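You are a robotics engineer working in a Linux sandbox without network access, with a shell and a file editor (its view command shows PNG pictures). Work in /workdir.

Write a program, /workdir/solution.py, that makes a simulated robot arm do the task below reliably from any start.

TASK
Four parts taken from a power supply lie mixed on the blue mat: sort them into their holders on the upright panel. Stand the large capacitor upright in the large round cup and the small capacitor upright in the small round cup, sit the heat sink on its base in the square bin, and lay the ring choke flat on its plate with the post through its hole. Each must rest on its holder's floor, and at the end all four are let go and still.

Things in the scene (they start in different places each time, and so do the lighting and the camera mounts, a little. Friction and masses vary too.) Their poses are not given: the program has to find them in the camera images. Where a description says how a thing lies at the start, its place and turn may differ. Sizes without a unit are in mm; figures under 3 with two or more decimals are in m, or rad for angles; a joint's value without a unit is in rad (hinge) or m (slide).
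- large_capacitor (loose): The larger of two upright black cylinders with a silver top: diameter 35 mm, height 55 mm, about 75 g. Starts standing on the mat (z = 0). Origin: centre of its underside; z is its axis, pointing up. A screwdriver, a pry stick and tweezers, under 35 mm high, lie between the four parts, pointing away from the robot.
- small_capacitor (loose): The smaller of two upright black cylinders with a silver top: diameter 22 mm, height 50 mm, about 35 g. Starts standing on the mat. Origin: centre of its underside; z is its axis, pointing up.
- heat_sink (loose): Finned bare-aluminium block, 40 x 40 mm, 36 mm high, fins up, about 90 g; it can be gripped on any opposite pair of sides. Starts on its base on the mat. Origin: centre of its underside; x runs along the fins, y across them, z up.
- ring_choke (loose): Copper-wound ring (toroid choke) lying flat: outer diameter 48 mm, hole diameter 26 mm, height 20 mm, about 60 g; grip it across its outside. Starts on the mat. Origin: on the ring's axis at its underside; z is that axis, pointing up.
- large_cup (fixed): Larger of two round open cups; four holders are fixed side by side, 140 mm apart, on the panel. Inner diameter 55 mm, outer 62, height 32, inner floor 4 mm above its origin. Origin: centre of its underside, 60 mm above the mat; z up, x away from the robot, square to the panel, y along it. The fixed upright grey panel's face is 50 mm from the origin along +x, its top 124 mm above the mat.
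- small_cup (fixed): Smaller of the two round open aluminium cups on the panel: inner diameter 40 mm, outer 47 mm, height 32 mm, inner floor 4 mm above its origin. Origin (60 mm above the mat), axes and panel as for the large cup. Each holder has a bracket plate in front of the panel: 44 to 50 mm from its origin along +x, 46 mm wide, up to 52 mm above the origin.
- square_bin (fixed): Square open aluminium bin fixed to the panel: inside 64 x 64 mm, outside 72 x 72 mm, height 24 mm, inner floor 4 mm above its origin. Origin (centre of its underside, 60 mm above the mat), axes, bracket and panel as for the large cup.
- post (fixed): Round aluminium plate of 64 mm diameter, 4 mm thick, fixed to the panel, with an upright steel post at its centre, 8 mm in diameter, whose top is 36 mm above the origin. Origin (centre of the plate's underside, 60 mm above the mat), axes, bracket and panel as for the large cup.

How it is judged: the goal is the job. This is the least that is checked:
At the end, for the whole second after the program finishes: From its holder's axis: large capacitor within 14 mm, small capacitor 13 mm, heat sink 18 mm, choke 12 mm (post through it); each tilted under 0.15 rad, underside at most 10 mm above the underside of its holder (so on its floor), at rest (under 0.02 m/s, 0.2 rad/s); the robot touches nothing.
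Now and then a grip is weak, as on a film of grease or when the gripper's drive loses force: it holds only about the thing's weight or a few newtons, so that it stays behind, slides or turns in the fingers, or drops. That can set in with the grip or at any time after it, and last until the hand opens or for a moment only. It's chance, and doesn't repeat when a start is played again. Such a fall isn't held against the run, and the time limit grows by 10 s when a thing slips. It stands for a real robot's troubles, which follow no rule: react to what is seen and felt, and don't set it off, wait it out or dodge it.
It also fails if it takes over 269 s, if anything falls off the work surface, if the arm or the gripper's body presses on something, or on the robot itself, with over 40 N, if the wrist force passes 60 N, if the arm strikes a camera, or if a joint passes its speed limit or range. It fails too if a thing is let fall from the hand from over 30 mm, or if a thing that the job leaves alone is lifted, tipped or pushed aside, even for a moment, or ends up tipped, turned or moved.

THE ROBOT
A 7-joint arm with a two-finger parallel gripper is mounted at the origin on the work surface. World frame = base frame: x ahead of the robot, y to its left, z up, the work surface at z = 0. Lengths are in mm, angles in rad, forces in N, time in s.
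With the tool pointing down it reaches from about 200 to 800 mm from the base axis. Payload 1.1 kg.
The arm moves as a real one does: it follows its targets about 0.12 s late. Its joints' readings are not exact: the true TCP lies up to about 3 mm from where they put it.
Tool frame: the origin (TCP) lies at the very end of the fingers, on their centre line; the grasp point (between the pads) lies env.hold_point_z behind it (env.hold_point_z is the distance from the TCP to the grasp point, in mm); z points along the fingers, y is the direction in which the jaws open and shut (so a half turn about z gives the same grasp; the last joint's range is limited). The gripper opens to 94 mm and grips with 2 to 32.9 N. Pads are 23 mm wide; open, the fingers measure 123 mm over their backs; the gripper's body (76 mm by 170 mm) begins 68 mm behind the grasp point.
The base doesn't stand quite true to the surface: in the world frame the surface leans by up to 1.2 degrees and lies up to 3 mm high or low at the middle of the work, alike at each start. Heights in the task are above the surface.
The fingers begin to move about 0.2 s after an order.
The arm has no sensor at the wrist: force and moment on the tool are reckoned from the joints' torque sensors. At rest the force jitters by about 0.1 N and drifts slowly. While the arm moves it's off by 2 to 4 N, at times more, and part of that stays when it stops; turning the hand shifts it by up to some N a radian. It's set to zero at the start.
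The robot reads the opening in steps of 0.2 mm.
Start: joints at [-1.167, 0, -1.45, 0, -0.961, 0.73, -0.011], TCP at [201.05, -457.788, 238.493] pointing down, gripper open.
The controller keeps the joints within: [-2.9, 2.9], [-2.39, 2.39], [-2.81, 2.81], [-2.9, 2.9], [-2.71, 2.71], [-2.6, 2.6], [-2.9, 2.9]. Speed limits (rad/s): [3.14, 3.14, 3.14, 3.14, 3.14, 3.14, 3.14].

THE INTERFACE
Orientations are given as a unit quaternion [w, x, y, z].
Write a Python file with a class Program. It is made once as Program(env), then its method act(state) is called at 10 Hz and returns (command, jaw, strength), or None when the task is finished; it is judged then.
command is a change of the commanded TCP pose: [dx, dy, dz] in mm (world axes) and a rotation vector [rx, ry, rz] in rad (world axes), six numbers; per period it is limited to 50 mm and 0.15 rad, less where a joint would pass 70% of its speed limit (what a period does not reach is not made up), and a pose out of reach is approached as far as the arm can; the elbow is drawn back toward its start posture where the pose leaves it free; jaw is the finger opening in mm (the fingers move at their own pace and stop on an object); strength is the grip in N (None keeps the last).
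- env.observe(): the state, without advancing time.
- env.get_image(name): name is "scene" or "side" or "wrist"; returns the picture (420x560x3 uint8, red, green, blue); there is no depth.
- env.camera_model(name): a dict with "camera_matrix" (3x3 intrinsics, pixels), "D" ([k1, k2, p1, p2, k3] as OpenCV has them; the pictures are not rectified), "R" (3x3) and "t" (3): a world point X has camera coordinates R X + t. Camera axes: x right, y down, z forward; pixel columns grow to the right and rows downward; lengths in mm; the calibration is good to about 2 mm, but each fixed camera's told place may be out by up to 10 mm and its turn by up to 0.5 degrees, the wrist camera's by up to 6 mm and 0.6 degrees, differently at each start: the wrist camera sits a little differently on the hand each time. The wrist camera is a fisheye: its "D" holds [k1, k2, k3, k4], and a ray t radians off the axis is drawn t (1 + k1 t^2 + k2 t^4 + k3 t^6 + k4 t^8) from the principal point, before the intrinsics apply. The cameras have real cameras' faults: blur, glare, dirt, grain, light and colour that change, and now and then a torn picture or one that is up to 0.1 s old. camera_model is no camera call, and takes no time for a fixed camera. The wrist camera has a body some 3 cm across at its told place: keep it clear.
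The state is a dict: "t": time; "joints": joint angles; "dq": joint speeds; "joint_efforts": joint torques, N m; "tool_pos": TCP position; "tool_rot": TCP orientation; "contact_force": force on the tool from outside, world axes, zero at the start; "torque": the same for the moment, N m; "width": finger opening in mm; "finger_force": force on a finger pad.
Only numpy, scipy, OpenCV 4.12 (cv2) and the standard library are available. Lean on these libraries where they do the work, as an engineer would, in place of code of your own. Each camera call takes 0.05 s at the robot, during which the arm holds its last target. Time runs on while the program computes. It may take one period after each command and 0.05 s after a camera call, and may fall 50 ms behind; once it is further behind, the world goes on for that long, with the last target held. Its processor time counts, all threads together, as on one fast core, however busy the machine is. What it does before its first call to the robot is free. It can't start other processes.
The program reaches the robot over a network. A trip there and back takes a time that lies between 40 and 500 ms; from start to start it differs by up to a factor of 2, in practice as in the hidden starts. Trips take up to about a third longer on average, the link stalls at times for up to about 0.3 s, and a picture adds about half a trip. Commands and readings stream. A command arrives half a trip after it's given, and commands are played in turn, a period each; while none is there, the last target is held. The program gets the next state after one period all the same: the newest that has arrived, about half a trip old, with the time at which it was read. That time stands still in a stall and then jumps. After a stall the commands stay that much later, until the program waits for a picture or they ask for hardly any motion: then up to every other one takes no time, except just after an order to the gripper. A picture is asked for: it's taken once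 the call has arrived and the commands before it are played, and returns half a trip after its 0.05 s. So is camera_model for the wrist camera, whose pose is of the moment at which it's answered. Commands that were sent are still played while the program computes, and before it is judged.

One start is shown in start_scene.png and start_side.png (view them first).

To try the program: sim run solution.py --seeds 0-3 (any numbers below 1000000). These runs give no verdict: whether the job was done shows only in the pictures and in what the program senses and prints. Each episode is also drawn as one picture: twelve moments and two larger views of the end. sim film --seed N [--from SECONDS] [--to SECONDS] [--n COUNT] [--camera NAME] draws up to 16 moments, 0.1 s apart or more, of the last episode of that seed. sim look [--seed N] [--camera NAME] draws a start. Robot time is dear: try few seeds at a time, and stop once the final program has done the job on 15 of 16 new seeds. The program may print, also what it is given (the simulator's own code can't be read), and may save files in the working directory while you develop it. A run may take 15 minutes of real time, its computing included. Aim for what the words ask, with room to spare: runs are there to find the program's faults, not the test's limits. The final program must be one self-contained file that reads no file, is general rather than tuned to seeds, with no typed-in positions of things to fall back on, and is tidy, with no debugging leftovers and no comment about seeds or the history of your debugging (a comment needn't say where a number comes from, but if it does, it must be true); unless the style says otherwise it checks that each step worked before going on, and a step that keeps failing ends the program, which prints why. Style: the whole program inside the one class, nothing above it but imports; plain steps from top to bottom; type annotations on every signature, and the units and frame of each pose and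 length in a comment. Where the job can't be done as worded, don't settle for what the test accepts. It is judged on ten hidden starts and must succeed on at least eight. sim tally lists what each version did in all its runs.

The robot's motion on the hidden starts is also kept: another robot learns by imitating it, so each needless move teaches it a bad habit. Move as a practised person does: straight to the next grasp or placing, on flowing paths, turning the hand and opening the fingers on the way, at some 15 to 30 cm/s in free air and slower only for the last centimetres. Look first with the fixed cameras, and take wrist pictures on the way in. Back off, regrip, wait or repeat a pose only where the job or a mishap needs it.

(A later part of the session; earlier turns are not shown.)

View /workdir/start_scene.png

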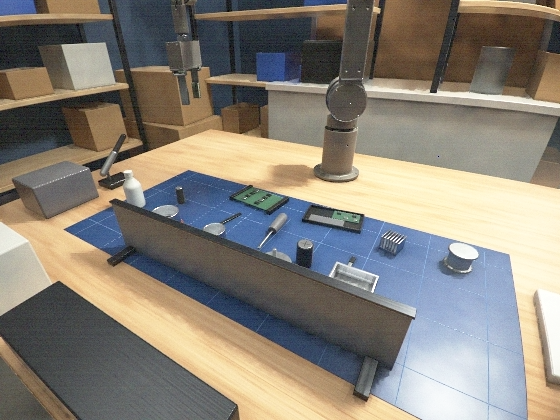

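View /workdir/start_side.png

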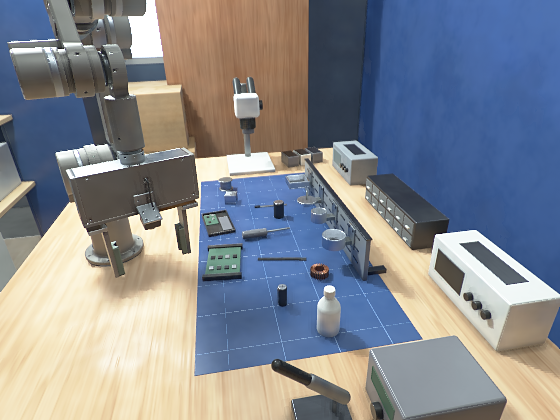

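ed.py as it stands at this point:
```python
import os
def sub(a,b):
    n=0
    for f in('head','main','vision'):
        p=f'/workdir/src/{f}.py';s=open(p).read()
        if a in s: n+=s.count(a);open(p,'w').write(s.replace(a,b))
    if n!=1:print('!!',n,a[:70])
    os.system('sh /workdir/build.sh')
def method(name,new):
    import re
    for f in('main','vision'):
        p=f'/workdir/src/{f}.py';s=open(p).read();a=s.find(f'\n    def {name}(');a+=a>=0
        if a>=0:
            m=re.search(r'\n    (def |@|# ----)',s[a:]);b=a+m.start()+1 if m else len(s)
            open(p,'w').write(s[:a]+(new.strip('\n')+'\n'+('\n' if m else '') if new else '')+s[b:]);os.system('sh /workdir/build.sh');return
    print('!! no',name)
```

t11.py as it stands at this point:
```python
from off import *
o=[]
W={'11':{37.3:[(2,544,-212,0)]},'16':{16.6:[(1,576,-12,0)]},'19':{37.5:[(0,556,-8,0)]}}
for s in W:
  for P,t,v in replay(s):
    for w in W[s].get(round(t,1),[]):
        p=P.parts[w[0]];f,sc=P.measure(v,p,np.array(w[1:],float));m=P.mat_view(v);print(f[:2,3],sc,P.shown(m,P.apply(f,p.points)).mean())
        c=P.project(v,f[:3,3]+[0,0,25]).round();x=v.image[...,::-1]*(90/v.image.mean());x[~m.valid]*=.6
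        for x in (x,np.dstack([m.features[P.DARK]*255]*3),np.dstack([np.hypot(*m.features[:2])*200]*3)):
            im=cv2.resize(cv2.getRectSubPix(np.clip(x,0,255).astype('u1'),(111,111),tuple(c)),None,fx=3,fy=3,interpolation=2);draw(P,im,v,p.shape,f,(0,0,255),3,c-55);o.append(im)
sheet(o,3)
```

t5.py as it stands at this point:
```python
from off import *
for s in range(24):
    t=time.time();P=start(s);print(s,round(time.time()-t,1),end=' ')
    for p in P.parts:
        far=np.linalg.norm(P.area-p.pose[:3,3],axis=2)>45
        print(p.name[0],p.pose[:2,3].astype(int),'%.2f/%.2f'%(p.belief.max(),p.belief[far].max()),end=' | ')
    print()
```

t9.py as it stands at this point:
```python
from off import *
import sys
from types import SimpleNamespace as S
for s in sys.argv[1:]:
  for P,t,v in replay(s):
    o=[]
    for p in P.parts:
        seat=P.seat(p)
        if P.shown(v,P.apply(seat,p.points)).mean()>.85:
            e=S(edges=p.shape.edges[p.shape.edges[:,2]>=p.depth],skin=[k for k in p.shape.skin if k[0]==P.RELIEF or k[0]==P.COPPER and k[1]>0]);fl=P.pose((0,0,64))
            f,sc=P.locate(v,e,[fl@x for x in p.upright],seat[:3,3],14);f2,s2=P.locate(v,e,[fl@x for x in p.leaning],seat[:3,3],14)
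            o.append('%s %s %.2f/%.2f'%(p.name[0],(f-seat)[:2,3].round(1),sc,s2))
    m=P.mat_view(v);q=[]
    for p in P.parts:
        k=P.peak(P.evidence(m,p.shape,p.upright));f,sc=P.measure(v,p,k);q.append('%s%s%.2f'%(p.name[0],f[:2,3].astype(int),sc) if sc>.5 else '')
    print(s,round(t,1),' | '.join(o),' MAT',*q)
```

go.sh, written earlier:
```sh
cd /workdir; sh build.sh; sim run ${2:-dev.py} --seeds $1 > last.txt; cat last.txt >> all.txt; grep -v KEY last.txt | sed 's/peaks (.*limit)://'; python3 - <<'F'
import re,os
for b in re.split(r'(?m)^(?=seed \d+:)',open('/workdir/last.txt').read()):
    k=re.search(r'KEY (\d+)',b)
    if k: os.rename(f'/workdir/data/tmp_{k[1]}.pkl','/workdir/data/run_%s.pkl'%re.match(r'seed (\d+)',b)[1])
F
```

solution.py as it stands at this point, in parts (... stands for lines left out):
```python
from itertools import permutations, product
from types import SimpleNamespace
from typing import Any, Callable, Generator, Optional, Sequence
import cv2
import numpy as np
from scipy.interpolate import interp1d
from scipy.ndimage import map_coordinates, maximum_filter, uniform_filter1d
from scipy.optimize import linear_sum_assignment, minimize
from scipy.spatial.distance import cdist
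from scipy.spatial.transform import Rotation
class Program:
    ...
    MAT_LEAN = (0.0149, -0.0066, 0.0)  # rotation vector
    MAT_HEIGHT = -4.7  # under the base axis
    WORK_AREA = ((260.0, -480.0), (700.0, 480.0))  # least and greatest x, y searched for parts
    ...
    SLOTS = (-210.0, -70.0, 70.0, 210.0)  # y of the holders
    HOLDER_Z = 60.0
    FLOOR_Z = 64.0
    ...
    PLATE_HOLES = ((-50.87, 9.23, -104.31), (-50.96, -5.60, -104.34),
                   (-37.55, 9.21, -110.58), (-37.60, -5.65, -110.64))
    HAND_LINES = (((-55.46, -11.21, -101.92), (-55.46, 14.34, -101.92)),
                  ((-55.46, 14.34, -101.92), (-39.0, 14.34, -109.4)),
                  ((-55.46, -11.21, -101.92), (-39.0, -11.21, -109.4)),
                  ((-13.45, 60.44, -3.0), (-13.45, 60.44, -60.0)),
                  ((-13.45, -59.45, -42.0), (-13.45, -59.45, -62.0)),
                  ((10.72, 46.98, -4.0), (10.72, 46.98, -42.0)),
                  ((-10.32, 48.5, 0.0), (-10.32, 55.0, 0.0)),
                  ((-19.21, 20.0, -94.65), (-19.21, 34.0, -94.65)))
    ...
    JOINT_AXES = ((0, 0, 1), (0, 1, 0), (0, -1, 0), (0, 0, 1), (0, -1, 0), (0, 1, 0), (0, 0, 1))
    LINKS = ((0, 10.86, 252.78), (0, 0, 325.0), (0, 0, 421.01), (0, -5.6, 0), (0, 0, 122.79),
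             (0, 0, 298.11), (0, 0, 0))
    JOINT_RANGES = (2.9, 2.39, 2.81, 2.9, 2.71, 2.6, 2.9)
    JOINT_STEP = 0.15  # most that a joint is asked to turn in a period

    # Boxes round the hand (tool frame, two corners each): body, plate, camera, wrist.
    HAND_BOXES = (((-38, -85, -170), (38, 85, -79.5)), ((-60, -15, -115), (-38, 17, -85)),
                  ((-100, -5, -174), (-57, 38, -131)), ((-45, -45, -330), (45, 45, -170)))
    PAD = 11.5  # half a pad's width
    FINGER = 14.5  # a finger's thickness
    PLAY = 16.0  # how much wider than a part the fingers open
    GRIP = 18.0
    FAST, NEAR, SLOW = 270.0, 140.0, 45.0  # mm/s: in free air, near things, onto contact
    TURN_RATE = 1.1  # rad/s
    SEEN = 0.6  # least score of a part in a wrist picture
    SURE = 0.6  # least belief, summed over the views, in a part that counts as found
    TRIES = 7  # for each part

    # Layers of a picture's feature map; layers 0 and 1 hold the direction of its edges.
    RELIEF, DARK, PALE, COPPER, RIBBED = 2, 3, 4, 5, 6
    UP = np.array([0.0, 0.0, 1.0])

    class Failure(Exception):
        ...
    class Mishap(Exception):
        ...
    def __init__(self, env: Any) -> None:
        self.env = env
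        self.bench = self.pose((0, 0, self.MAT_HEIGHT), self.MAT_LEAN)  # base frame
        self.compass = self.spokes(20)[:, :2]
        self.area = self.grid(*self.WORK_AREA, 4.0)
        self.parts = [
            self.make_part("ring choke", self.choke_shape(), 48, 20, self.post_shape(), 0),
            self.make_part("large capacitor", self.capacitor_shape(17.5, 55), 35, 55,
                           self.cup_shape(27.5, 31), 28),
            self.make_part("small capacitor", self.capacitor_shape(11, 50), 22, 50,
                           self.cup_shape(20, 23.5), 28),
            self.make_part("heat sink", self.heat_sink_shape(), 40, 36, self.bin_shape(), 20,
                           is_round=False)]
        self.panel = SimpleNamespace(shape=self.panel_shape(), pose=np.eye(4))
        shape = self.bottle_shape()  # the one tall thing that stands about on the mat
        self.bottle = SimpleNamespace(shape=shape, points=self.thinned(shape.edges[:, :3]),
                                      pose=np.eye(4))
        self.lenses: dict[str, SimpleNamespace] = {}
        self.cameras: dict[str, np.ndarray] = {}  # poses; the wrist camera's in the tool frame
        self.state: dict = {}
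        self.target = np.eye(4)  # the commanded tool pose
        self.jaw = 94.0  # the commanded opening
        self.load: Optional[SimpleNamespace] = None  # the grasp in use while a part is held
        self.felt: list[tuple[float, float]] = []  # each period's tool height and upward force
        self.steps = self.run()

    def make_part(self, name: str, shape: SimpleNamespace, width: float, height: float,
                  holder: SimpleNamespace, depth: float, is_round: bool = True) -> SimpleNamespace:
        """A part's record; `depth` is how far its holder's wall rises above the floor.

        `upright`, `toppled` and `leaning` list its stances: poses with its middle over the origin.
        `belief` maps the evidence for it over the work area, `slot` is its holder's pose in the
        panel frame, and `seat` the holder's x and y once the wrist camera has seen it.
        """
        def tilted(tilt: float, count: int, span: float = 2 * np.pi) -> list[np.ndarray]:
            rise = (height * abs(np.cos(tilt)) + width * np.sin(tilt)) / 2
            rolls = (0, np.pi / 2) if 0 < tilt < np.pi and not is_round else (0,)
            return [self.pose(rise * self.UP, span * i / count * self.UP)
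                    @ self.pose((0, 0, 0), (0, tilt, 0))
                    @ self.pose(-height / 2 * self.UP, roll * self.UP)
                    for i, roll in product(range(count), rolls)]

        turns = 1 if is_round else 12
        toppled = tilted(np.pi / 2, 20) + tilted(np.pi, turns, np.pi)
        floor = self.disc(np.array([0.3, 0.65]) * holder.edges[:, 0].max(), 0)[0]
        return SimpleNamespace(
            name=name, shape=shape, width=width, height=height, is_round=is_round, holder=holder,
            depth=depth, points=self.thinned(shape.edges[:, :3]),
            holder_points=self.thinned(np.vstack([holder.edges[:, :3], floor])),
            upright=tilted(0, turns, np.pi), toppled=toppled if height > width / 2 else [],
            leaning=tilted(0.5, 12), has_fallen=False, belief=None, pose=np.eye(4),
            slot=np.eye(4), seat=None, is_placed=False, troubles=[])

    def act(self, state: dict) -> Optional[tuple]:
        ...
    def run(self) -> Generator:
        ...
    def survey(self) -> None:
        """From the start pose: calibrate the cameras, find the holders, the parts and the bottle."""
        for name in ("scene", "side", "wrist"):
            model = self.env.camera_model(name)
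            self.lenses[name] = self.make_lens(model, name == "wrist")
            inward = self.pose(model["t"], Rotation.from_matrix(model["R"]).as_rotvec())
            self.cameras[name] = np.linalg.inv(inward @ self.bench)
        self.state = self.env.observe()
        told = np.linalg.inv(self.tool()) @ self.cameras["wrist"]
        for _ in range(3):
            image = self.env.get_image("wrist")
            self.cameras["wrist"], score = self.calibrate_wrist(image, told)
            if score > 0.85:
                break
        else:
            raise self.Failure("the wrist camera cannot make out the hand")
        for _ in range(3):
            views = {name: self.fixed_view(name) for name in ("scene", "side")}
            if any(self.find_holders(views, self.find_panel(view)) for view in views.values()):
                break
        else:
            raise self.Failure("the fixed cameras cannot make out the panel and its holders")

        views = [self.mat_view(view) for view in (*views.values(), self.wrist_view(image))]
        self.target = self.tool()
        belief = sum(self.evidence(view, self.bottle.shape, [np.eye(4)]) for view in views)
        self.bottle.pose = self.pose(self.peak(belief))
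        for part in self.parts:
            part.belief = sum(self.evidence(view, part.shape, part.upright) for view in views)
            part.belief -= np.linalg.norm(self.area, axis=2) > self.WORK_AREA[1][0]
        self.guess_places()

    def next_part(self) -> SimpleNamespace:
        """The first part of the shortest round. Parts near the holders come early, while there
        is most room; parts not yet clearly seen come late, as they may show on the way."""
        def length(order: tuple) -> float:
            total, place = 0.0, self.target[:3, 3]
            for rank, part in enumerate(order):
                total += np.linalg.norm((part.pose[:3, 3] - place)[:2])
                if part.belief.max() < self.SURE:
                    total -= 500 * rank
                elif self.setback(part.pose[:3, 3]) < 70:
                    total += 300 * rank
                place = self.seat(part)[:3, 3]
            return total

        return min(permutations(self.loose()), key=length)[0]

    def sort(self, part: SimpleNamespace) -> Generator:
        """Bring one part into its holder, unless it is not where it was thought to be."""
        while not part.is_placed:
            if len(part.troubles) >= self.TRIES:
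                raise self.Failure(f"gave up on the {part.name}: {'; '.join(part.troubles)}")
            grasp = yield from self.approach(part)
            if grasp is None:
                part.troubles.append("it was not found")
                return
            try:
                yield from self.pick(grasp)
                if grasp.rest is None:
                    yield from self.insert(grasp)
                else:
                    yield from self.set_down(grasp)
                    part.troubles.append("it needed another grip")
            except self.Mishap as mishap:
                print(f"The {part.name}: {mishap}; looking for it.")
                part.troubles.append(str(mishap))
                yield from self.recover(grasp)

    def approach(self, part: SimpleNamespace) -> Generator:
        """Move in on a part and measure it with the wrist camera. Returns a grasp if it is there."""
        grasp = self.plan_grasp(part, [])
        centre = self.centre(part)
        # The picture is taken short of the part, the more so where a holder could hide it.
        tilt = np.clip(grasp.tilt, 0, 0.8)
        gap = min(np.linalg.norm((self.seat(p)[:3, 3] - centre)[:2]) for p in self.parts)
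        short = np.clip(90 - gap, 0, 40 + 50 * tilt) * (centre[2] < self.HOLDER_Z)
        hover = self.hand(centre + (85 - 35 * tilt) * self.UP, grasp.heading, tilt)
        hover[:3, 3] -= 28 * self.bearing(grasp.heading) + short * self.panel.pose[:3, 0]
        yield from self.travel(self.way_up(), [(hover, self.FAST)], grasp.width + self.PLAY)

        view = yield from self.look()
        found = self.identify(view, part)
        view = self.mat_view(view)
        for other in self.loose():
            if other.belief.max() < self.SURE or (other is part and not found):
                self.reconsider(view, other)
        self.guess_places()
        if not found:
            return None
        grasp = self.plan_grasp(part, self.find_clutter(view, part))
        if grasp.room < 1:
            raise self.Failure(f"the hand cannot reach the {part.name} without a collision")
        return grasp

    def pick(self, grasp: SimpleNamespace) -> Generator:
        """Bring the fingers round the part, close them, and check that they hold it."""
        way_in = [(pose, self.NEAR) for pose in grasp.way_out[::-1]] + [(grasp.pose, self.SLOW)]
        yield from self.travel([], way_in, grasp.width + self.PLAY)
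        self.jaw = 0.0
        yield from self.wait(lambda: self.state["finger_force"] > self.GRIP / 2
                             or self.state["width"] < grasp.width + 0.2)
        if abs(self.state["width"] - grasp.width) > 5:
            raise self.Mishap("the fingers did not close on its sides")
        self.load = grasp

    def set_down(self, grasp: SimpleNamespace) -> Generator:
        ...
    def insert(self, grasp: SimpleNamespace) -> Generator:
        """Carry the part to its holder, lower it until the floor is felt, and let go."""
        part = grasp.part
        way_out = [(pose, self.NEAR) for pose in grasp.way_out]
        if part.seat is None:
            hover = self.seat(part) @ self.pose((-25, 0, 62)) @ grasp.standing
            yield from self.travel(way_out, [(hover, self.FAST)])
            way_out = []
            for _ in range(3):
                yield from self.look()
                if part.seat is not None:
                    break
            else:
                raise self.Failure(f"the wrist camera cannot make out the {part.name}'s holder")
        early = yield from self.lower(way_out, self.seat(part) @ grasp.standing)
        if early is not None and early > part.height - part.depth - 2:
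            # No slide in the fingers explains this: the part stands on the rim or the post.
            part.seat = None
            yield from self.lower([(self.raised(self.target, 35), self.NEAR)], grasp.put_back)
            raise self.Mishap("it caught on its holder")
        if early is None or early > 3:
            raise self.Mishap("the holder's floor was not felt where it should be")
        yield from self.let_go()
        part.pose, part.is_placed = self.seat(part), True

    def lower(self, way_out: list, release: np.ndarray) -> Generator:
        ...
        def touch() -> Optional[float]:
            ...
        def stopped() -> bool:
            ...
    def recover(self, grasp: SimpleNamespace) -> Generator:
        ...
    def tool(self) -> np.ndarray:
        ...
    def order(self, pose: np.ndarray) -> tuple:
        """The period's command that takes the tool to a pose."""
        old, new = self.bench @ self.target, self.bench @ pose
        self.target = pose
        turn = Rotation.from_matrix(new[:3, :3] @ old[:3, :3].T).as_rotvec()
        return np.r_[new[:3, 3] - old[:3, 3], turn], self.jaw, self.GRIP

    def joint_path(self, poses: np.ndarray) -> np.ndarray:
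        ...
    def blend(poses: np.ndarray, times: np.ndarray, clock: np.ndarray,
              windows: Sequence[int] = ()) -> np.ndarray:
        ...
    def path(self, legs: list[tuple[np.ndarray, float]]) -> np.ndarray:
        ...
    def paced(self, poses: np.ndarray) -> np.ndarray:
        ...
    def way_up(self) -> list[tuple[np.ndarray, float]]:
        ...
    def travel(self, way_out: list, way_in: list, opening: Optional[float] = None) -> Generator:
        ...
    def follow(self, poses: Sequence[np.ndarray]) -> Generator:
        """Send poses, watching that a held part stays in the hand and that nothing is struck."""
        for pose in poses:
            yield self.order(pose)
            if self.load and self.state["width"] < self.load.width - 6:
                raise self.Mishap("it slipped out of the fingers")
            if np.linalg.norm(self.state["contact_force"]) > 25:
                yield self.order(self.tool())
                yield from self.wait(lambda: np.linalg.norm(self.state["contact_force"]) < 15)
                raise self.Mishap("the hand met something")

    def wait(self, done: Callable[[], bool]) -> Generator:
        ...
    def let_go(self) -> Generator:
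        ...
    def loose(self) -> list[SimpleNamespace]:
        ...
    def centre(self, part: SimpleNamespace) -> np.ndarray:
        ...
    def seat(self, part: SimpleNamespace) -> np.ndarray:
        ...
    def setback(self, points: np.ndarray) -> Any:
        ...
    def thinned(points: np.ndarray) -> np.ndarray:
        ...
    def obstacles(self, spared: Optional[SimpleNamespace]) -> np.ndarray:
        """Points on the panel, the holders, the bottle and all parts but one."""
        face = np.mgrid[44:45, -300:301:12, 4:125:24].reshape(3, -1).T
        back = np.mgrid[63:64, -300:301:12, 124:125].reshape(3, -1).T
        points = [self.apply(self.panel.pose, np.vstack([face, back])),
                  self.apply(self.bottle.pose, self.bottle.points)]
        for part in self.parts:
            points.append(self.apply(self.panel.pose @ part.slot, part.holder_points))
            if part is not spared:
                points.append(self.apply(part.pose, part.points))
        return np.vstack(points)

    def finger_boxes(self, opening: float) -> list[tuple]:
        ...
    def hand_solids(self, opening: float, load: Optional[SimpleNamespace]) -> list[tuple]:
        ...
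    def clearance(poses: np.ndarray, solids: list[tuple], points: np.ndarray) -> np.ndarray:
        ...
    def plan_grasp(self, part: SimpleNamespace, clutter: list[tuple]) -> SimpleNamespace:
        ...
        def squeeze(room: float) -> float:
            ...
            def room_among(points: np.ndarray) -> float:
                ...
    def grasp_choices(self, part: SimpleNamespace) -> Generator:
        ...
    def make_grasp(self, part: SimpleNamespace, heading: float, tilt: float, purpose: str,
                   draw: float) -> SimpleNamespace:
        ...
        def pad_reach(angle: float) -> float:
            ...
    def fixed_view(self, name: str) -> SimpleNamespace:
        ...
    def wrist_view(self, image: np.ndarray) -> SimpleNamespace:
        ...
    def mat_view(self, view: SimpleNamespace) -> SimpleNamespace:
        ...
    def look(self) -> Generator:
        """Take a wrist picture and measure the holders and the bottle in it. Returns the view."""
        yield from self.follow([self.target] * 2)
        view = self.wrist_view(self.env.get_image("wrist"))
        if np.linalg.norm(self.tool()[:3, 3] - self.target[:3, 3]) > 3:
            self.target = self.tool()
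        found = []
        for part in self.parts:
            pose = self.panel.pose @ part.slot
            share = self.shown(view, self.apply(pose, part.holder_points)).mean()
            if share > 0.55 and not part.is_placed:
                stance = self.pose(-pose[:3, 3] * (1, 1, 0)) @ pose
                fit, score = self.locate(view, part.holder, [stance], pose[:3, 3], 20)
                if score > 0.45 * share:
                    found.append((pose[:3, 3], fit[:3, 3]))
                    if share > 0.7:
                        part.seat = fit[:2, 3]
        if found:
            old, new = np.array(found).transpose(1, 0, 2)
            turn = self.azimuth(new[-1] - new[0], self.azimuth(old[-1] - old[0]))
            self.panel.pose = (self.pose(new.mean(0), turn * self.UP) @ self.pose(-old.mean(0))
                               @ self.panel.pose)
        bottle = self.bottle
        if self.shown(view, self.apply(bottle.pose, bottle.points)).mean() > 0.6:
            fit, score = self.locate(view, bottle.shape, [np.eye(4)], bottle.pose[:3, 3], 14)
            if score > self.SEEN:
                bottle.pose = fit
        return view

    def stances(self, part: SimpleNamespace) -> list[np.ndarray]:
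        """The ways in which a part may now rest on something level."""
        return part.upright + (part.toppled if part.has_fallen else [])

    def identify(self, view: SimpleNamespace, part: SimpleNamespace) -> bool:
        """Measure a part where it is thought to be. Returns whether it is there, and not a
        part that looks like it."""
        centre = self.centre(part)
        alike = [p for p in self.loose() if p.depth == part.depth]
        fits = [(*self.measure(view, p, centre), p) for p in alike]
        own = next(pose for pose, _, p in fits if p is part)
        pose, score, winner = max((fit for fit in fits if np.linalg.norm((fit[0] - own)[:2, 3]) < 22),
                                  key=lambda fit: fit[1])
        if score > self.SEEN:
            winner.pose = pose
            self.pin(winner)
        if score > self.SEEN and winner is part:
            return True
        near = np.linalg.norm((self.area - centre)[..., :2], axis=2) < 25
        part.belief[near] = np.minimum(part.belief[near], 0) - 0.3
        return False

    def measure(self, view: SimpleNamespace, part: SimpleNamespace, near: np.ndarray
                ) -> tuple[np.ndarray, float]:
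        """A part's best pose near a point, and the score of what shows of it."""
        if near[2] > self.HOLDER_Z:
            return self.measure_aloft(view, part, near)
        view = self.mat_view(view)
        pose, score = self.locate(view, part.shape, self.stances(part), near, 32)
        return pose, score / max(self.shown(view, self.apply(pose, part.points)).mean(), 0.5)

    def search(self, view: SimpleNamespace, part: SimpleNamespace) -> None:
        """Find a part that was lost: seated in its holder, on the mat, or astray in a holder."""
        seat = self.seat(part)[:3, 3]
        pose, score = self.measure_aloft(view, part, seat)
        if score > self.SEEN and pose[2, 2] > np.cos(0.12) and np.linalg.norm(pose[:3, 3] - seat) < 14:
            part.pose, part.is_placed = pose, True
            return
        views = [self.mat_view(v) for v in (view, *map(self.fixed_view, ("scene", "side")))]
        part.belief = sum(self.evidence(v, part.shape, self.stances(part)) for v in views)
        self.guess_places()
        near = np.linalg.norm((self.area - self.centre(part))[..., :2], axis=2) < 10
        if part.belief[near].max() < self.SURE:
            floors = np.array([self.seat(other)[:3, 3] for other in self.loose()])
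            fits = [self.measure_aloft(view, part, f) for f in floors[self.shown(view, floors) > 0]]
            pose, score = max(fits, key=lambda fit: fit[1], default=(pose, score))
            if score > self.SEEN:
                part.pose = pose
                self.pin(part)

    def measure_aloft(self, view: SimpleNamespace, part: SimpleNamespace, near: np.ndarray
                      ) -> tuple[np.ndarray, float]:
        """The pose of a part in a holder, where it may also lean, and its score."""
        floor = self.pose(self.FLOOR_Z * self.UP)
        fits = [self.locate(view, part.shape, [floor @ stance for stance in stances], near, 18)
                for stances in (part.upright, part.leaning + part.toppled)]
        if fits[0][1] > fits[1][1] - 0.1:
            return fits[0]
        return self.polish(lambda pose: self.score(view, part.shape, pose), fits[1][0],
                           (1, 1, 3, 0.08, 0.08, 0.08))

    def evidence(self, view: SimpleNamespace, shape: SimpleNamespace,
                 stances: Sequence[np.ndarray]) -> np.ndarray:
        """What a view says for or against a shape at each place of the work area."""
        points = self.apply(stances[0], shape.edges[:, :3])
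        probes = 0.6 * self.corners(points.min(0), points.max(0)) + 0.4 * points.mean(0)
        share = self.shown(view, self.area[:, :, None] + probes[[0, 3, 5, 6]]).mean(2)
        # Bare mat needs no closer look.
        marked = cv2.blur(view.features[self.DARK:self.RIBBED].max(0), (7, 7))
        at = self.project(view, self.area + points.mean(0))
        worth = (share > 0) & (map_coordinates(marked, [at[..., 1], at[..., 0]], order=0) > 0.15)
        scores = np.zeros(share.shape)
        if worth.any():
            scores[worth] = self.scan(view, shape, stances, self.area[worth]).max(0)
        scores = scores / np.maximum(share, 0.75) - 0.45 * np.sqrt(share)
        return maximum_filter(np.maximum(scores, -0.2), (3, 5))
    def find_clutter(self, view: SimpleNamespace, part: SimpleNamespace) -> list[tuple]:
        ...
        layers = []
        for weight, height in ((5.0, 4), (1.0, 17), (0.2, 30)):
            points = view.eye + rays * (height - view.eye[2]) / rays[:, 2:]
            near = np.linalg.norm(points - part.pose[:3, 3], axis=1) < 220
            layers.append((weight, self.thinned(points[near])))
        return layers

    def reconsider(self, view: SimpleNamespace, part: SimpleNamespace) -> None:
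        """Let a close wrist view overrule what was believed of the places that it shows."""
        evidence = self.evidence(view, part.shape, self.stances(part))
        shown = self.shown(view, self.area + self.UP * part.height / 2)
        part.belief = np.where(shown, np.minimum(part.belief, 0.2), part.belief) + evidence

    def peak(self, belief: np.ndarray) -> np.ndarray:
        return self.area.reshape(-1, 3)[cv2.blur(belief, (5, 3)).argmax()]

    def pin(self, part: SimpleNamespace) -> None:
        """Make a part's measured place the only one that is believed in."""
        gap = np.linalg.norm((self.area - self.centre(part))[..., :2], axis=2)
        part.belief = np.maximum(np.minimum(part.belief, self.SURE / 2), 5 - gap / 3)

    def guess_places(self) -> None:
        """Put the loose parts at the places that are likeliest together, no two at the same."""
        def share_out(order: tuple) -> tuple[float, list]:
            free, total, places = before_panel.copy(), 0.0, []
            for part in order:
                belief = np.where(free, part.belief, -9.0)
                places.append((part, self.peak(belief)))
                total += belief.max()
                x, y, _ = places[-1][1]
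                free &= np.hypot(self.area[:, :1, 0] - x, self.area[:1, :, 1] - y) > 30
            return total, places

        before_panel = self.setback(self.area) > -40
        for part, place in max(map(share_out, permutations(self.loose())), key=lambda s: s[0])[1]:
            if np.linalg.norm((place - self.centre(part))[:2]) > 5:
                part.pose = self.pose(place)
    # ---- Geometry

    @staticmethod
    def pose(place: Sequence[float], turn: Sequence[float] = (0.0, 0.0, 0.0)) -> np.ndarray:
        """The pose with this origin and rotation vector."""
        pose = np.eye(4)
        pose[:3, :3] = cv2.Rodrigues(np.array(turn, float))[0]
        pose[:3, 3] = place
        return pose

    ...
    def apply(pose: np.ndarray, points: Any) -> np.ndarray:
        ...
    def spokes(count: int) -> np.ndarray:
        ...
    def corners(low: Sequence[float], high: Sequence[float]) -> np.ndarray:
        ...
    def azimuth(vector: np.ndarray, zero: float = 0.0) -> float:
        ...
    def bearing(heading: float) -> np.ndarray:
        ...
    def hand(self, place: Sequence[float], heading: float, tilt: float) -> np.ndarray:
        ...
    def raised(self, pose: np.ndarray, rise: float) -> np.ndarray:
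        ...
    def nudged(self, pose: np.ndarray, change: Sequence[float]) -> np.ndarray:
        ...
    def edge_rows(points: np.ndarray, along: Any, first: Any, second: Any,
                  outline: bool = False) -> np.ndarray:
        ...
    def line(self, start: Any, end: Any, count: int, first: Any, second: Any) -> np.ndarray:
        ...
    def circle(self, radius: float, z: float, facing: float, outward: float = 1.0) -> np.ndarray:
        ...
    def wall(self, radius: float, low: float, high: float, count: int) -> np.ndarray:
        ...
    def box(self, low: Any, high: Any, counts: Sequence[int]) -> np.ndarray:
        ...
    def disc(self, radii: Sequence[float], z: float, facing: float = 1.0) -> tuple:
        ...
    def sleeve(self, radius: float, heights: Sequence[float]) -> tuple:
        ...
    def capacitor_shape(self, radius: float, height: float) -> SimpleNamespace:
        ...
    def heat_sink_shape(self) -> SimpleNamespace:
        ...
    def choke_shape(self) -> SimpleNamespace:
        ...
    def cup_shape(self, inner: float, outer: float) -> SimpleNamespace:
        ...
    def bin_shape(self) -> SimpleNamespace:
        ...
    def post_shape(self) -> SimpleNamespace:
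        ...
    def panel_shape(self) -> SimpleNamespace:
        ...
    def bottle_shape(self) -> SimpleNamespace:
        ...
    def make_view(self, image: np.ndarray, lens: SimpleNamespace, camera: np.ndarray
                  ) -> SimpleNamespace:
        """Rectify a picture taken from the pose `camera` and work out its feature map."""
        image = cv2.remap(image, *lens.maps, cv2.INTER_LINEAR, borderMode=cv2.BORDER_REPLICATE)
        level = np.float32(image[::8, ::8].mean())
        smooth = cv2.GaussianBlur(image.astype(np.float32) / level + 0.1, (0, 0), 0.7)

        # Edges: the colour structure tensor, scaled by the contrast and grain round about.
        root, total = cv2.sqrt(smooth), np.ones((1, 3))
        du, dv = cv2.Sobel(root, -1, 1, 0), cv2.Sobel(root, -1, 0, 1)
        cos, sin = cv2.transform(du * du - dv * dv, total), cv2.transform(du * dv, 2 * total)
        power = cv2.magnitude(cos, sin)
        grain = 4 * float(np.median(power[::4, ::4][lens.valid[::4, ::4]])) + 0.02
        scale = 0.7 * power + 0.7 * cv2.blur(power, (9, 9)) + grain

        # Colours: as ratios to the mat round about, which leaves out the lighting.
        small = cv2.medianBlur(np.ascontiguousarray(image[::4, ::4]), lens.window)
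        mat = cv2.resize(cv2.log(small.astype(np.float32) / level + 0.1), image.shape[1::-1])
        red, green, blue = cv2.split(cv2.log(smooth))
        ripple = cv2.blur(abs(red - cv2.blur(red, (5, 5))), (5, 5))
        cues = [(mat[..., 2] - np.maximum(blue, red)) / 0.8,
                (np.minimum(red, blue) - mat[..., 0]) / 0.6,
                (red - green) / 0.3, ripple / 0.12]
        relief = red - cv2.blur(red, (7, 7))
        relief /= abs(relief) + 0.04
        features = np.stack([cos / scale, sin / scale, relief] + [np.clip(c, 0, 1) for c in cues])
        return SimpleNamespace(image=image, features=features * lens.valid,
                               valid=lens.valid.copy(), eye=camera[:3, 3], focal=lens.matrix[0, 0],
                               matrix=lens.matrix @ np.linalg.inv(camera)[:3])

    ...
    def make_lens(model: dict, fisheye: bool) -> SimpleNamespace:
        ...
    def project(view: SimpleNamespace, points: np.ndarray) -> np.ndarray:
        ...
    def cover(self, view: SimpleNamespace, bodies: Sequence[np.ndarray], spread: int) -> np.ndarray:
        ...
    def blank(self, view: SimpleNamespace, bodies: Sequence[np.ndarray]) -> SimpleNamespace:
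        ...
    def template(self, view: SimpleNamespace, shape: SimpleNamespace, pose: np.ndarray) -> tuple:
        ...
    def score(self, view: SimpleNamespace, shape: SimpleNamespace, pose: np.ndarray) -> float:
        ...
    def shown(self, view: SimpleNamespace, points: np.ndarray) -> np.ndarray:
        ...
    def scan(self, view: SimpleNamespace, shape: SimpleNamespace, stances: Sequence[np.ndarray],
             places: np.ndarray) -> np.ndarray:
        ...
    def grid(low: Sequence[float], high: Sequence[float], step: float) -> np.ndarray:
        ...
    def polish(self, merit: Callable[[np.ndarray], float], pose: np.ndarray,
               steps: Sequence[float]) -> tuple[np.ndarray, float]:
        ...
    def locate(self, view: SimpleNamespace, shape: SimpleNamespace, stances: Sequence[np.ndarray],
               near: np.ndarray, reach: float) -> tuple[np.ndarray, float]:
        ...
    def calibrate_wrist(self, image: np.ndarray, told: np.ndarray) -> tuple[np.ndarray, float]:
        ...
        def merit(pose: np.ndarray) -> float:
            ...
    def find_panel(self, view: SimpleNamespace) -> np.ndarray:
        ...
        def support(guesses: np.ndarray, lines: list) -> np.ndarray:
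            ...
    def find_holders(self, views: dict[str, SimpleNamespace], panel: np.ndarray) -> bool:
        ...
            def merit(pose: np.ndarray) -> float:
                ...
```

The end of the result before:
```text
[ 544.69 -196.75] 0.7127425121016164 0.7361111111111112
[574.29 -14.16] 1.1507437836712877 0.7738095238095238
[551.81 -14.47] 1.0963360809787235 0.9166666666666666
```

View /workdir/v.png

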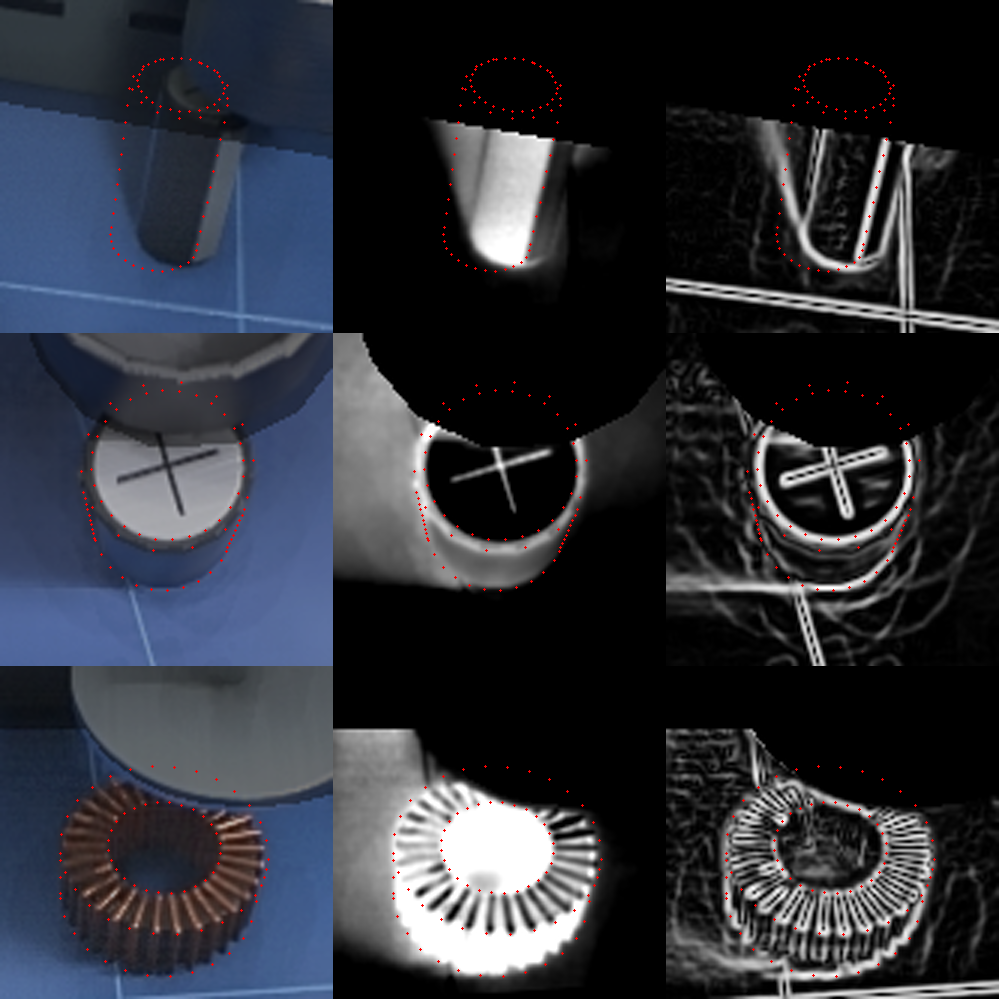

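```bash
cd /workdir; python3 - <<'E'
from ed import *
sub("""        cues = [(mat[..., 2] - np.maximum(blue, red)) / 0.8,
""","""        cues = [(mat[..., 2] - blue - 0.7 * abs(blue - red)) / 0.6,
""")
method('mat_view','''
    def mat_view(self, view: SimpleNamespace, keep_panel: bool = False) -> SimpleNamespace:
        """A view without the holders and the panel, which hide the mat."""
        bodies = [self.apply(self.panel.pose @ p.slot, p.holder.edges[:, :3]) for p in self.parts]
        bodies += [self.apply(p.pose, p.points) for p in self.parts if p.is_placed]
        if not keep_panel:
            bodies.append(self.apply(self.panel.pose, self.corners((47, -300, 0), (63, 300, 124))))
        return self.blank(view, bodies)
''')
method('measure','''
    def measure(self, view: SimpleNamespace, part: SimpleNamespace, near: np.ndarray
                ) -> tuple[np.ndarray, float]:
        """A part's best pose near a point in a wrist view, and a grade that passes from 1 on."""
        if near[2] > self.HOLDER_Z:
            return self.measure_aloft(view, part, near)
        view = self.mat_view(view, keep_panel=self.setback(view.eye) > -40)
        pose, score = self.locate(view, part.shape, self.stances(part), near, 32)
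        share = max(self.shown(view, self.apply(pose, part.points)).mean(), 0.55)
        return pose, score / share / (part.mark if pose[2, 2] > 0.98 else 0.8)
''')
method('measure_aloft','''
    def measure_aloft(self, view: SimpleNamespace, part: SimpleNamespace, near: np.ndarray
                      ) -> tuple[np.ndarray, float]:
        """The pose of a part that stands or leans in a holder, and its grade.

        Only what rises above the rim is matched, and not by how it differs from the mat.
        """
        top = SimpleNamespace(edges=part.shape.edges[part.shape.edges[:, 2] >= part.depth],
                              skin=[patch for patch in part.shape.skin
                                    if patch[0] in (self.RELIEF, self.COPPER)])
        upright, leaning = ([self.raised(stance, self.FLOOR_Z) for stance in stances]
                            for stances in (part.upright, part.leaning))
        pose, score = self.locate(view, top, upright, near, 16)
        if score < 0.8:
            tilted, other = self.polish(lambda pose: self.score(view, top, pose),
                                        self.locate(view, top, leaning, near, 20)[0],
                                        (1, 1, 2, 0.06, 0.06, 0.06))
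            if other - 0.25 > score:
                pose, score = tilted, other - 0.25
        return pose, score / 0.52
''')
method('identify','''
    def identify(self, view: SimpleNamespace, part: SimpleNamespace) -> bool:
        """Measure a part where it is thought to be. Returns whether it is there, and not
        another that looks like it."""
        centre = self.centre(part)
        pose, grade, winner = *self.measure(view, part, centre), part
        for twin in self.loose():
            if twin is not part and twin.depth == part.depth:
                other, other_grade = self.measure(view, twin, centre)
                if other_grade > grade and np.linalg.norm((other - pose)[:2, 3]) < 22:
                    pose, grade, winner = other, other_grade, twin
        if grade >= 1:
            winner.pose = pose
            self.pin(winner)
            if winner is part:
                return True
        near = self.spread(centre) < 25
        part.belief[near] = np.minimum(part.belief[near], 0) - 0.3
        return False
''')
method('search','''
    def search(self, view: SimpleNamespace, part: SimpleNamespace) -> None:
        """Find a part that was lost: in a holder, on the mat nearby, or by the fixed cameras."""
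        floors = np.array([self.seat(other)[:3, 3] for other in self.loose()])
        fits = [self.measure_aloft(view, part, f) for f in floors[self.shown(view, floors) > 0]]
        part.belief = self.evidence(self.mat_view(view), part.shape, self.stances(part))
        self.guess_places()
        pose, grade = self.measure(view, part, self.centre(part) * (1, 1, 0))
        pose, grade = max([*fits, (pose, grade - 0.15)], key=lambda fit: fit[1])
        if grade >= 1:
            part.pose = pose
            self.pin(part)
            offset = (pose - self.seat(part))[:3, 3]
            part.is_placed = bool(pose[2, 2] > np.cos(0.12) and np.linalg.norm(offset) < 17)
        else:
            for name in ("scene", "side"):
                fixed = self.mat_view(self.fixed_view(name))
                part.belief += self.evidence(fixed, part.shape, self.stances(part))
            self.guess_places()
''')
method('pin','''
    def spread(self, point: np.ndarray) -> np.ndarray:
        """How far each place of the work area lies from a point, along the mat."""
        return np.hypot(self.area[:, :1, 0] - point[0], self.area[:1, :, 1] - point[1])

    def pin(self, part: SimpleNamespace) -> None:
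        """Make a part's measured place the only one that is believed in."""
        part.belief = np.maximum(np.minimum(part.belief, self.SURE / 2),
                                 5 - self.spread(self.centre(part)) / 3)
        part.is_found = True
''')
method('guess_places','''
    def guess_places(self) -> None:
        """Put the loose parts at the places that are likeliest together, no two at the same."""
        def share_out(order: tuple) -> list[tuple]:
            free, guesses = before_panel.copy(), []
            for part in order:
                belief = np.where(free, part.belief, -9.0)
                place = self.peak(belief)
                guesses.append((part, place, belief.max()))
                free &= self.spread(place) > apart
            return guesses

        before_panel = self.setback(self.area) > -40
        apart = 25 if any(part.has_fallen for part in self.loose()) else 48
        best = max(map(share_out, permutations(self.loose())),
                   key=lambda guesses: sum(belief for *_, belief in guesses))
        for part, place, belief in best:
            part.is_found = belief > self.SURE
            if np.linalg.norm((place - self.centre(part))[:2]) > 5:
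                part.pose = self.pose(place)
''')
sub("""        view = self.mat_view(view)
        for other in self.loose():
            if other.belief.max() < self.SURE or (other is part and not found):
                self.reconsider(view, other)
        self.guess_places()
        if not found:
            return None
        grasp = self.plan_grasp(part, self.find_clutter(view, part))
        if grasp.room < 1:
            raise self.Failure(f"the hand cannot reach the {part.name} without a collision")
        return grasp
""","""        if not found and part.is_found:  # the picture may be torn
            view = yield from self.look()
            found = self.identify(view, part)
        part.is_found = found
        self.reconsider(view)
        if not found:
            part.troubles.append("it was not found")
            return None
        grasp = self.plan_grasp(part, self.find_clutter(self.mat_view(view), part))
        part.is_blocked = grasp.room < 1
        if part.is_blocked:
            part.troubles.append("the hand had no room to take it")
            return None
        return grasp
""")
sub("""                part.troubles.append("it was not found")
                return
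""","""                return
""")
sub("Returns a grasp if it is there.","Returns a grasp, if any.")
sub("unless it is not where it was thought to be.","unless it cannot be found or reached just now.")
method('reconsider','''
    def reconsider(self, view: SimpleNamespace) -> None:
        """Look for the parts not yet found in a wrist view, which overrules the earlier views."""
        view = self.mat_view(view)
        for part in self.loose():
            if not part.is_found:
                shown = self.shown(view, self.area + self.UP * part.height / 2)
                part.belief = (np.where(shown, np.minimum(part.belief, 0.2), part.belief)
                               + self.evidence(view, part.shape, self.stances(part)))
        if not all(part.is_found for part in self.loose()):
            self.guess_places()
''')
sub("""                yield from self.look()
                if part.seat""","""                self.reconsider((yield from self.look()))
                if part.seat""")
sub("if part.belief.max() < self.SURE:\n                    total -=","if part.is_blocked or not part.is_found:\n                    total -=")
sub("parts not yet clearly seen come late, as they may show on the way","parts not yet found or hemmed in come late, as that may change")
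sub("if part is not spared:","if part.is_found and part is not spared:")
sub("seat=None, is_placed=False, troubles=[])","seat=None, is_found=False, is_blocked=False, is_placed=False,\n            troubles=[], mark=mark)")
sub("depth: float, is_round: bool = True) -> SimpleNamespace:","depth: float, mark: float,\n                  is_round: bool = True) -> SimpleNamespace:")
sub("rises above the floor.\n","rises above the floor, and `mark`\n        the least score at which a wrist picture is taken to show the part.\n")
sub("self.post_shape(), 0)","self.post_shape(), 0, 0.6)");sub("31), 28)","31), 28, 0.85)");sub("23.5), 28)","23.5), 28, 0.85)");sub("self.bin_shape(), 20,","self.bin_shape(), 20, 1.05,")
sub("    SEEN = 0.6  # least score of a part in a wrist picture\n","")
sub("""            if score > self.SEEN:
                bottle""","""            if score > 0.6:
                bottle""")
sub("""        return np.r_[new[:3, 3] - old[:3, 3], turn], self.jaw, self.GRIP""","""        return np.r_[new[:3, 3] - old[:3, 3], turn], self.jaw, self.strength""")
sub("        self.load: Optional","        self.strength = self.GRIP\n        self.load: Optional")
sub("""            if np.linalg.norm(self.state["contact_force"]) > 25:""","""            if self.load and self.state["finger_force"] < 0.7 * self.GRIP:
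                self.strength = self.FULL_GRIP
            if np.linalg.norm(self.state["contact_force"]) > 25:""")
sub("    GRIP = 18.0\n","    GRIP, FULL_GRIP = 18.0, 32.0  # as a rule, and once the grip is felt to weaken\n")
sub("        self.jaw = 0.0\n","        self.jaw, self.strength = 0.0, self.GRIP\n")
sub("""lambda: self.state["finger_force"] > self.GRIP / 2
                             or self.state["width"] < grasp.width + 0.2)""","""lambda: self.state["finger_force"] > 0.75 * self.GRIP
                             or self.state["width"] < grasp.width - 5, 14)""")
method('wait','''
    def wait(self, done: Callable[[], bool], periods: int = 25) -> Generator:
        """Hold still until a condition is met, for so many periods at the most."""
        for _ in range(periods):
            yield self.order(self.target)
            if done():
                return
''')
E
python3 t11.py; python3 t5.py | cut -d'|' -f1-4;  python3 t9.py 1 19 11| sed 's/ .*MAT//'
```

```text
[ 545.16 -202.76] 1.0257839628427932 0.7222222222222222
[574.29 -14.16] 1.353816216083868 0.7738095238095238
[551.81 -14.47] 1.8272268016312059 0.9166666666666666
0 2.0 r [440  24] 2.13/0.00 | l [404 216] 2.22/0.42 | s [ 540 -288] 1.41/1.41 | h [440 292] 0.43/0.36 
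1 1.9 r [ 564 -156] 1.04/0.08 | l [384 280] 2.31/0.38 | s [ 316 -340] 2.65/1.30 | h [504 408] 0.48/0.41 
2 2.3 r [ 440 -256] 2.25/0.00 | l [532   8] 1.48/0.39 | s [364 340] 1.57/0.74 | h [504 -72] 1.01/0.57 
3 2.1 r [520 172] 1.54/0.16 | l [ 548 -356] 2.10/0.56 | s [552 -48] 2.19/1.69 | h [420 148] 0.56/0.53 
4 2.3 r [ 428 -368] 2.23/0.00 | l [ 556 -172] 2.42/0.49 | s [480 244] 1.88/1.88 | h [512 148] 0.62/0.43 
5 1.9 r [ 428 -136] 2.22/0.00 | l [480 140] 2.13/0.58 | s [444 276] 1.58/1.28 | h [ 560 -332] 1.57/0.47 
6 1.9 r [ 452 -264] 2.30/0.00 | l [ 456 -156] 3.29/0.46 | s [536 384] 2.19/2.19 | h [448  68] 1.00/0.39 
7 2.0 r [356 344] 1.52/0.13 | l [ 564 -176] 2.22/0.26 | s [432 124] 1.82/1.46 | h [ 408 -152] 1.89/0.73 
8 2.1 r [404 236] 0.66/0.00 | l [480 -96] 2.39/0.77 | s [ 372 -340] 3.13/1.66 | h [432 124] 1.02/0.38 
9 2.2 r [ 500 -164] 2.55/0.00 | l [392 328] 1.97/0.67 | s [532 -20] 2.15/1.30 | h [424 -12] 0.89/0.51 
10 2.0 r [448  28] 1.48/0.00 | l [ 508 -288] 2.04/0.52 | s [428 220] 1.94/1.48 | h [484 -52] 1.03/0.43 
11 2.2 r [388 368] 1.94/0.10 | l [ 396 -376] 3.21/0.32 | s [ 544 -212] 2.06/2.06 | h [520  28] 1.03/0.74 
12 2.1 r [ 500 -260] 2.51/0.00 | l [416 380] 2.01/0.76 | s [552 160] 2.50/1.31 | h [560  48] 1.32/0.40 
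13 2.1 r [472 252] 1.94/0.05 | l [572 -68] 1.17/1.17 | s [488  12] 2.11/0.96 | h [ 544 -196] 0.54/0.54 
14 2.3 r [492  72] 1.64/0.00 | l [508 200] 1.79/0.35 | s [ 468 -264] 2.27/1.51 | h [ 552 -220] 0.80/0.53 
15 2.0 r [552 360] 0.95/0.00 | l [ 416 -168] 2.93/0.21 | s [ 344 -256] 2.25/2.25 | h [476 184] 1.14/0.49 
16 2.1 r [ 380 -384] 2.04/0.00 | l [580 -16] 0.97/0.91 | s [504 -68] 2.73/0.89 | h [444 180] 1.17/0.97 
17 2.3 r [ 356 -360] 2.67/0.00 | l [420 328] 1.95/0.55 | s [516 100] 2.23/1.15 | h [512 -60] 0.85/0.26 
18 2.5 r [ 480 -224] 1.54/0.00 | l [448 356] 1.48/0.44 | s [504 152] 0.86/0.86 | h [ 496 -124] 1.13/0.38 
19 1.7 r [556  -8] 0.43/0.00 | l [472 248] 2.25/0.64 | s [440  -4] 1.97/1.47 | h [ 540 -316] 1.22/0.93 
20 2.2 r [ 448 -320] 3.18/0.00 | l [348 252] 2.04/0.52 | s [448 -28] 1.58/1.47 | h [424 -96] 0.84/0.40 
21 2.1 r [408 312] 1.71/0.11 | l [492 152] 1.66/0.62 | s [ 392 -196] 2.82/0.89 | h [ 548 -372] 1.02/0.56 
22 1.9 r [ 508 -332] 2.70/0.00 | l [464 -36] 2.29/0.52 | s [404 184] 2.02/1.51 | h [548 204] 1.27/0.68 
23 2.1 r [412 272] 2.03/0.07 | l [ 520 -304] 3.02/0.41 | s [520 -20] 2.30/1.88 | h [ 456 -184] 2.01/0.66 
1  l[ 339 -202]0.78 s[ 314 -337]1.55 
1  l[386 282]1.31 s[480 155]1.29 h[499   2]2.37
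1  l[382 283]1.69 s[268 295]0.79 h[376 288]0.65
1  l[379 279]1.60 s[368 429]0.81 h[376 269]0.69
1  l[378 279]1.70 s[329 150]0.75 h[374 285]0.67
1 r[ 561 -149]1.36 l[ 501 -132]1.18 s[ 508 -135]0.86 h[500   0]1.52
1  l[ 565 -134]0.62 s[ 562 -167]0.63 h[498   0]1.82
1  l[447  74]0.64 s[450  76]0.64 h[499   0]2.01
1    
1    
1  l[335  45]0.93 s[409  67]0.73 
1    h[504 101]0.60
1  l[319 166]1.07 s[322 171]0.86 
1  l[370 444]0.53  h[358 448]0.60
1  l[349 454]0.70 s[375 447]0.67 h[347 451]0.54
1  l[626 378]0.56  h[386 452]0.53
19  l[ 464 -406]0.54 s[ 544 -214]0.56 h[ 542 -319]2.12
19 r[555 -11]1.18 l[453  -2]0.89 s[445  -2]1.99 h[525 267]0.53
19  l[470 245]1.64 s[463 245]0.70 h[467 237]0.75
19  l[ 470 -178]1.19 s[445  -5]2.17 
19  l[323 150]0.87 s[442  -4]1.60 h[338  93]0.77
19 r[551 -14]1.83 l[547 -10]0.92 s[531 -20]0.69 
11  l[ 396 -371]1.55 s[ 397 -365]0.60 
11 r[405 352]0.94 l[490  39]1.13 s[474  66]0.97 h[517   8]0.62
11    h[516  35]1.67
11 r[390 373]1.55 l[320 165]0.73 s[312 188]0.54 h[395 373]0.62
11  l[ 538 -209]0.57 s[ 545 -202]1.03 
11  l[355  47]0.60 s[ 471 -214]1.50 h[347  66]0.57
```

```bash
cd /workdir; python3 - <<'E'
from ed import *
sub("part.points)).mean(), 0.55)","part.points)).mean() ** 2, 0.5)")
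sub("31), 28, 0.85)","31), 28, 0.95)");sub("23.5), 28, 0.85)","23.5), 28, 0.95)")
E
sh go.sh 13,3,21,18 | cut -c1-170 | grep -v gripped
```

```text
seed 13: ran (66.83 s, 8.69 s of it while the program computed)
   {'wrist_N': 12.03, 'joint_speed': 0.47}
  printed:
    2.7 survey [582.62 -73.16] [('r', [468, 252], 1.8), ('l', [572, -68], 1.0), ('s', [488, 16], 2.0), ('h', [544, -196], 0.6)]
    6.9 measure large capacitor [576.1  -62.39   0.  ] axis [0. 0. 1.] score 1.51
    6.9 measure small capacitor [570.17 -62.35   0.  ] axis [0. 0. 1.] score 0.73
    9.6 measure heat sink [ 547.74 -191.63    0.  ] axis [0. 0. 1.] score 2.21
    9.6 pick head 5.68 tilt 0.79 room 3 cost 19.2 out [-124.   85.   50.] REST
    19.9 measure heat sink [ 425.31 -107.77    0.  ] axis [0. 0. 1.] score 2.03
    19.9 pick head 5.68 tilt 0.00 room 20 cost 0.7 out [ 0.  0. 50.] 
    25.0 lower 0.5
    28.6 measure ring choke [474.2  254.42   0.  ] axis [0. 0. 1.] score 1.69
    28.6 pick head -0.84 tilt 0.00 room 20 cost 0.5 out [ 0.  0. 50.] 
    33.7 lower 0.9
    36.8 measure small capacitor [491.14  13.44   0.  ] axis [0. 0. 1.] score 1.45
    36.8 measure large capacitor [485.95  13.93   0.  ] axis [0. 0. 1.] score 0.31
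    36.8 pick head -0.05 tilt 0.00 room 20 cost 0.0 out [ 0.  0. 50.] 
    41.5 lower 0.6
    44.9 measure large capacitor [574.5  -63.06   0.  ] axis [0. 0. 1.] score 1.62
    44.9 pick head 0.21 tilt 0.96 room 4 cost 16.7 out [-108.  -23.   50.] REST
    58.4 measure large capacitor [472.58 -84.56   0.  ] axis [0. 0. 1.] score 1.50
    58.4 pick head -0.05 tilt 0.00 room 20 cost 0.0 out [ 0.  0. 50.] 
    63.3 lower -0.6
    All four parts are in their holders.
seed 3: ran (40.7 s, 2.69 s of it while the program computed)
   {'wrist_N': 8.79, 'joint_speed': 0.29}
  printed:
    2.3 survey [637.02   1.78] [('r', [524, 172], 1.5), ('l', [548, -356], 2.1), ('s', [552, -48], 2.2), ('h', [420, 148], 0.5)]
    5.9 measure large capacitor [ 546.43 -359.27    0.  ] axis [0. 0. 1.] score 1.50
    5.9 measure small capacitor [ 539.63 -356.54    0.  ] axis [0. 0. 1.] score 0.69
    5.9 pick head 0.02 tilt 0.00 room 16 cost 0.0 out [ 0.  0. 50.] 
    12.6 lower 1.3
    15.3 measure small capacitor [548.55 -48.77   0.  ] axis [0. 0. 1.] score 1.50
    15.3 pick head 0.01 tilt 0.00 room 10 cost 0.1 out [ 0.  0. 50.] 
    19.9 lower 0.8
    23.2 measure heat sink [410.25 149.59   0.  ] axis [0. 0. 1.] score 2.20
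    23.2 pick head -0.06 tilt 0.00 room 20 cost 0.1 out [ 0.  0. 50.] 
    29.1 lower 0.5
    31.9 measure ring choke [516.11 174.25   0.  ] axis [0. 0. 1.] score 1.70
    31.9 pick head 0.01 tilt 0.00 room 19 cost 0.0 out [ 0.  0. 50.] 
    37.6 lower 0.6
    All four parts are in their holders.
seed 21: ran (62.93 s, 2.98 s of it while the program computed)
   {'wrist_N': 31.85, 'joint_speed': 0.48}
  printed:
    3.1 survey [584.72  84.96] [('r', [404, 308], 1.7), ('l', [492, 148], 1.6), ('s', [392, -196], 2.8), ('h', [544, -372], 1.0)]
    6.8 measure heat sink [ 550.18 -369.14    0.  ] axis [0. 0. 1.] score 2.13
    6.8 pick head 4.39 tilt 0.00 room 20 cost 0.8 out [ 0.  0. 50.] 
    14.5 lower 1.6
    17.7 measure large capacitor [495.95 154.63   0.  ] axis [0. 0. 1.] score 1.53
    17.7 measure small capacitor [492.01 149.29   0.  ] axis [0. 0. 1.] score 0.69
    17.7 pick head -0.08 tilt 0.00 room 20 cost 0.0 out [ 0.  0. 50.] 
    22.4 lower 0.9
    26.1 measure ring choke [408.82 315.28   0.  ] axis [0. 0. 1.] score 1.96
    26.1 pick head -0.08 tilt 0.00 room 20 cost 0.0 out [ 0.  0. 50.] 
    32.1 lower 1.0
    35.6 measure small capacitor [ 393.09 -191.77    0.  ] axis [0. 0. 1.] score 1.49
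    35.6 pick head -0.08 tilt 0.00 room 20 cost 0.0 out [ 0.  0. 50.] 
    The small capacitor: it slipped out of the fingers; looking for it.
    38.9 recover [ 393.21 -189.04   64.11] 2.7279999999999998
    41.2 measure small capacitor [ 357.6  -203.85   11.  ] axis [-1.   0.1  0. ] score 1.25
    41.2 recovered False [ 357.6  -203.85   11.  ] 4.46791534389285
    43.5 measure small capacitor [ 309.07 -203.66   50.  ] axis [ 0.  0. -1.] score 1.07
    43.5 pick head -0.08 tilt -0.79 room 20 cost 6.6 out [-25.   2.  50.] REST
    The small capacitor: the fingers did not close on its sides; looking for it.
    46.5 recover [ 297.22 -199.23   16.35] 11.408
    49.2 measure small capacitor [ 391.73 -185.5     0.  ] axis [0. 0. 1.] score 1.86
    49.2 recovered False [ 391.73 -185.5     0.  ] 4.493756138427883
    51.5 measure small capacitor [ 393.43 -184.6     0.  ] axis [0. 0. 1.] score 1.49
    51.5 pick head -0.08 tilt 0.00 room 20 cost 0.0 out [ 0.  0. 50.] 
    59.4 lower 0.5
    All four parts are in their holders.
seed 18: ran (44.3 s, 2.03 s of it while the program computed)
   {'wrist_N': 10.53, 'joint_speed': 0.47}
  printed:
    3.3 survey [556.88  72.67] [('r', [480, -224], 1.5), ('l', [448, 356], 1.5), ('s', [504, 152], 0.9), ('h', [492, -120], 0.9)]
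    7.2 measure ring choke [ 480.68 -223.23    0.  ] axis [0. 0. 1.] score 1.56
    7.2 pick head 0.44 tilt 0.00 room 12 cost 0.5 out [ 0.  0. 50.] 
    14.1 lower 1.1
    17.4 measure heat sink [ 493.82 -116.36    0.  ] axis [0. 0. 1.] score 1.98
    17.4 pick head 0.20 tilt 0.61 room 7 cost 3.1 out [-25.  -5.  50.] 
    23.4 lower 0.9
    26.5 measure small capacitor [503.63 141.46   0.  ] axis [0. 0. 1.] score 1.33
    26.5 measure large capacitor [505.79 136.02   0.  ] axis [0. 0. 1.] score 0.30
    26.5 pick head -0.09 tilt 0.00 room 11 cost 0.0 out [ 0.  0. 50.] 
    31.5 lower 0.7
    34.8 measure large capacitor [450.97 348.32   0.  ] axis [0. 0. 1.] score 1.42
    34.8 pick head -0.09 tilt 0.00 room 20 cost 0.0 out [ 0.  0. 50.] 
    40.8 lower 1.1
    All four parts are in their holders.
seed 3 drawn, picture: /workdir/pics/film_44_3.png
seed 13 drawn, picture: /workdir/pics/film_44_13.png
seed 18 drawn, picture: /workdir/pics/film_44_18.png
seed 21 drawn, picture: /workdir/pics/film_44_21.png
4 run
```

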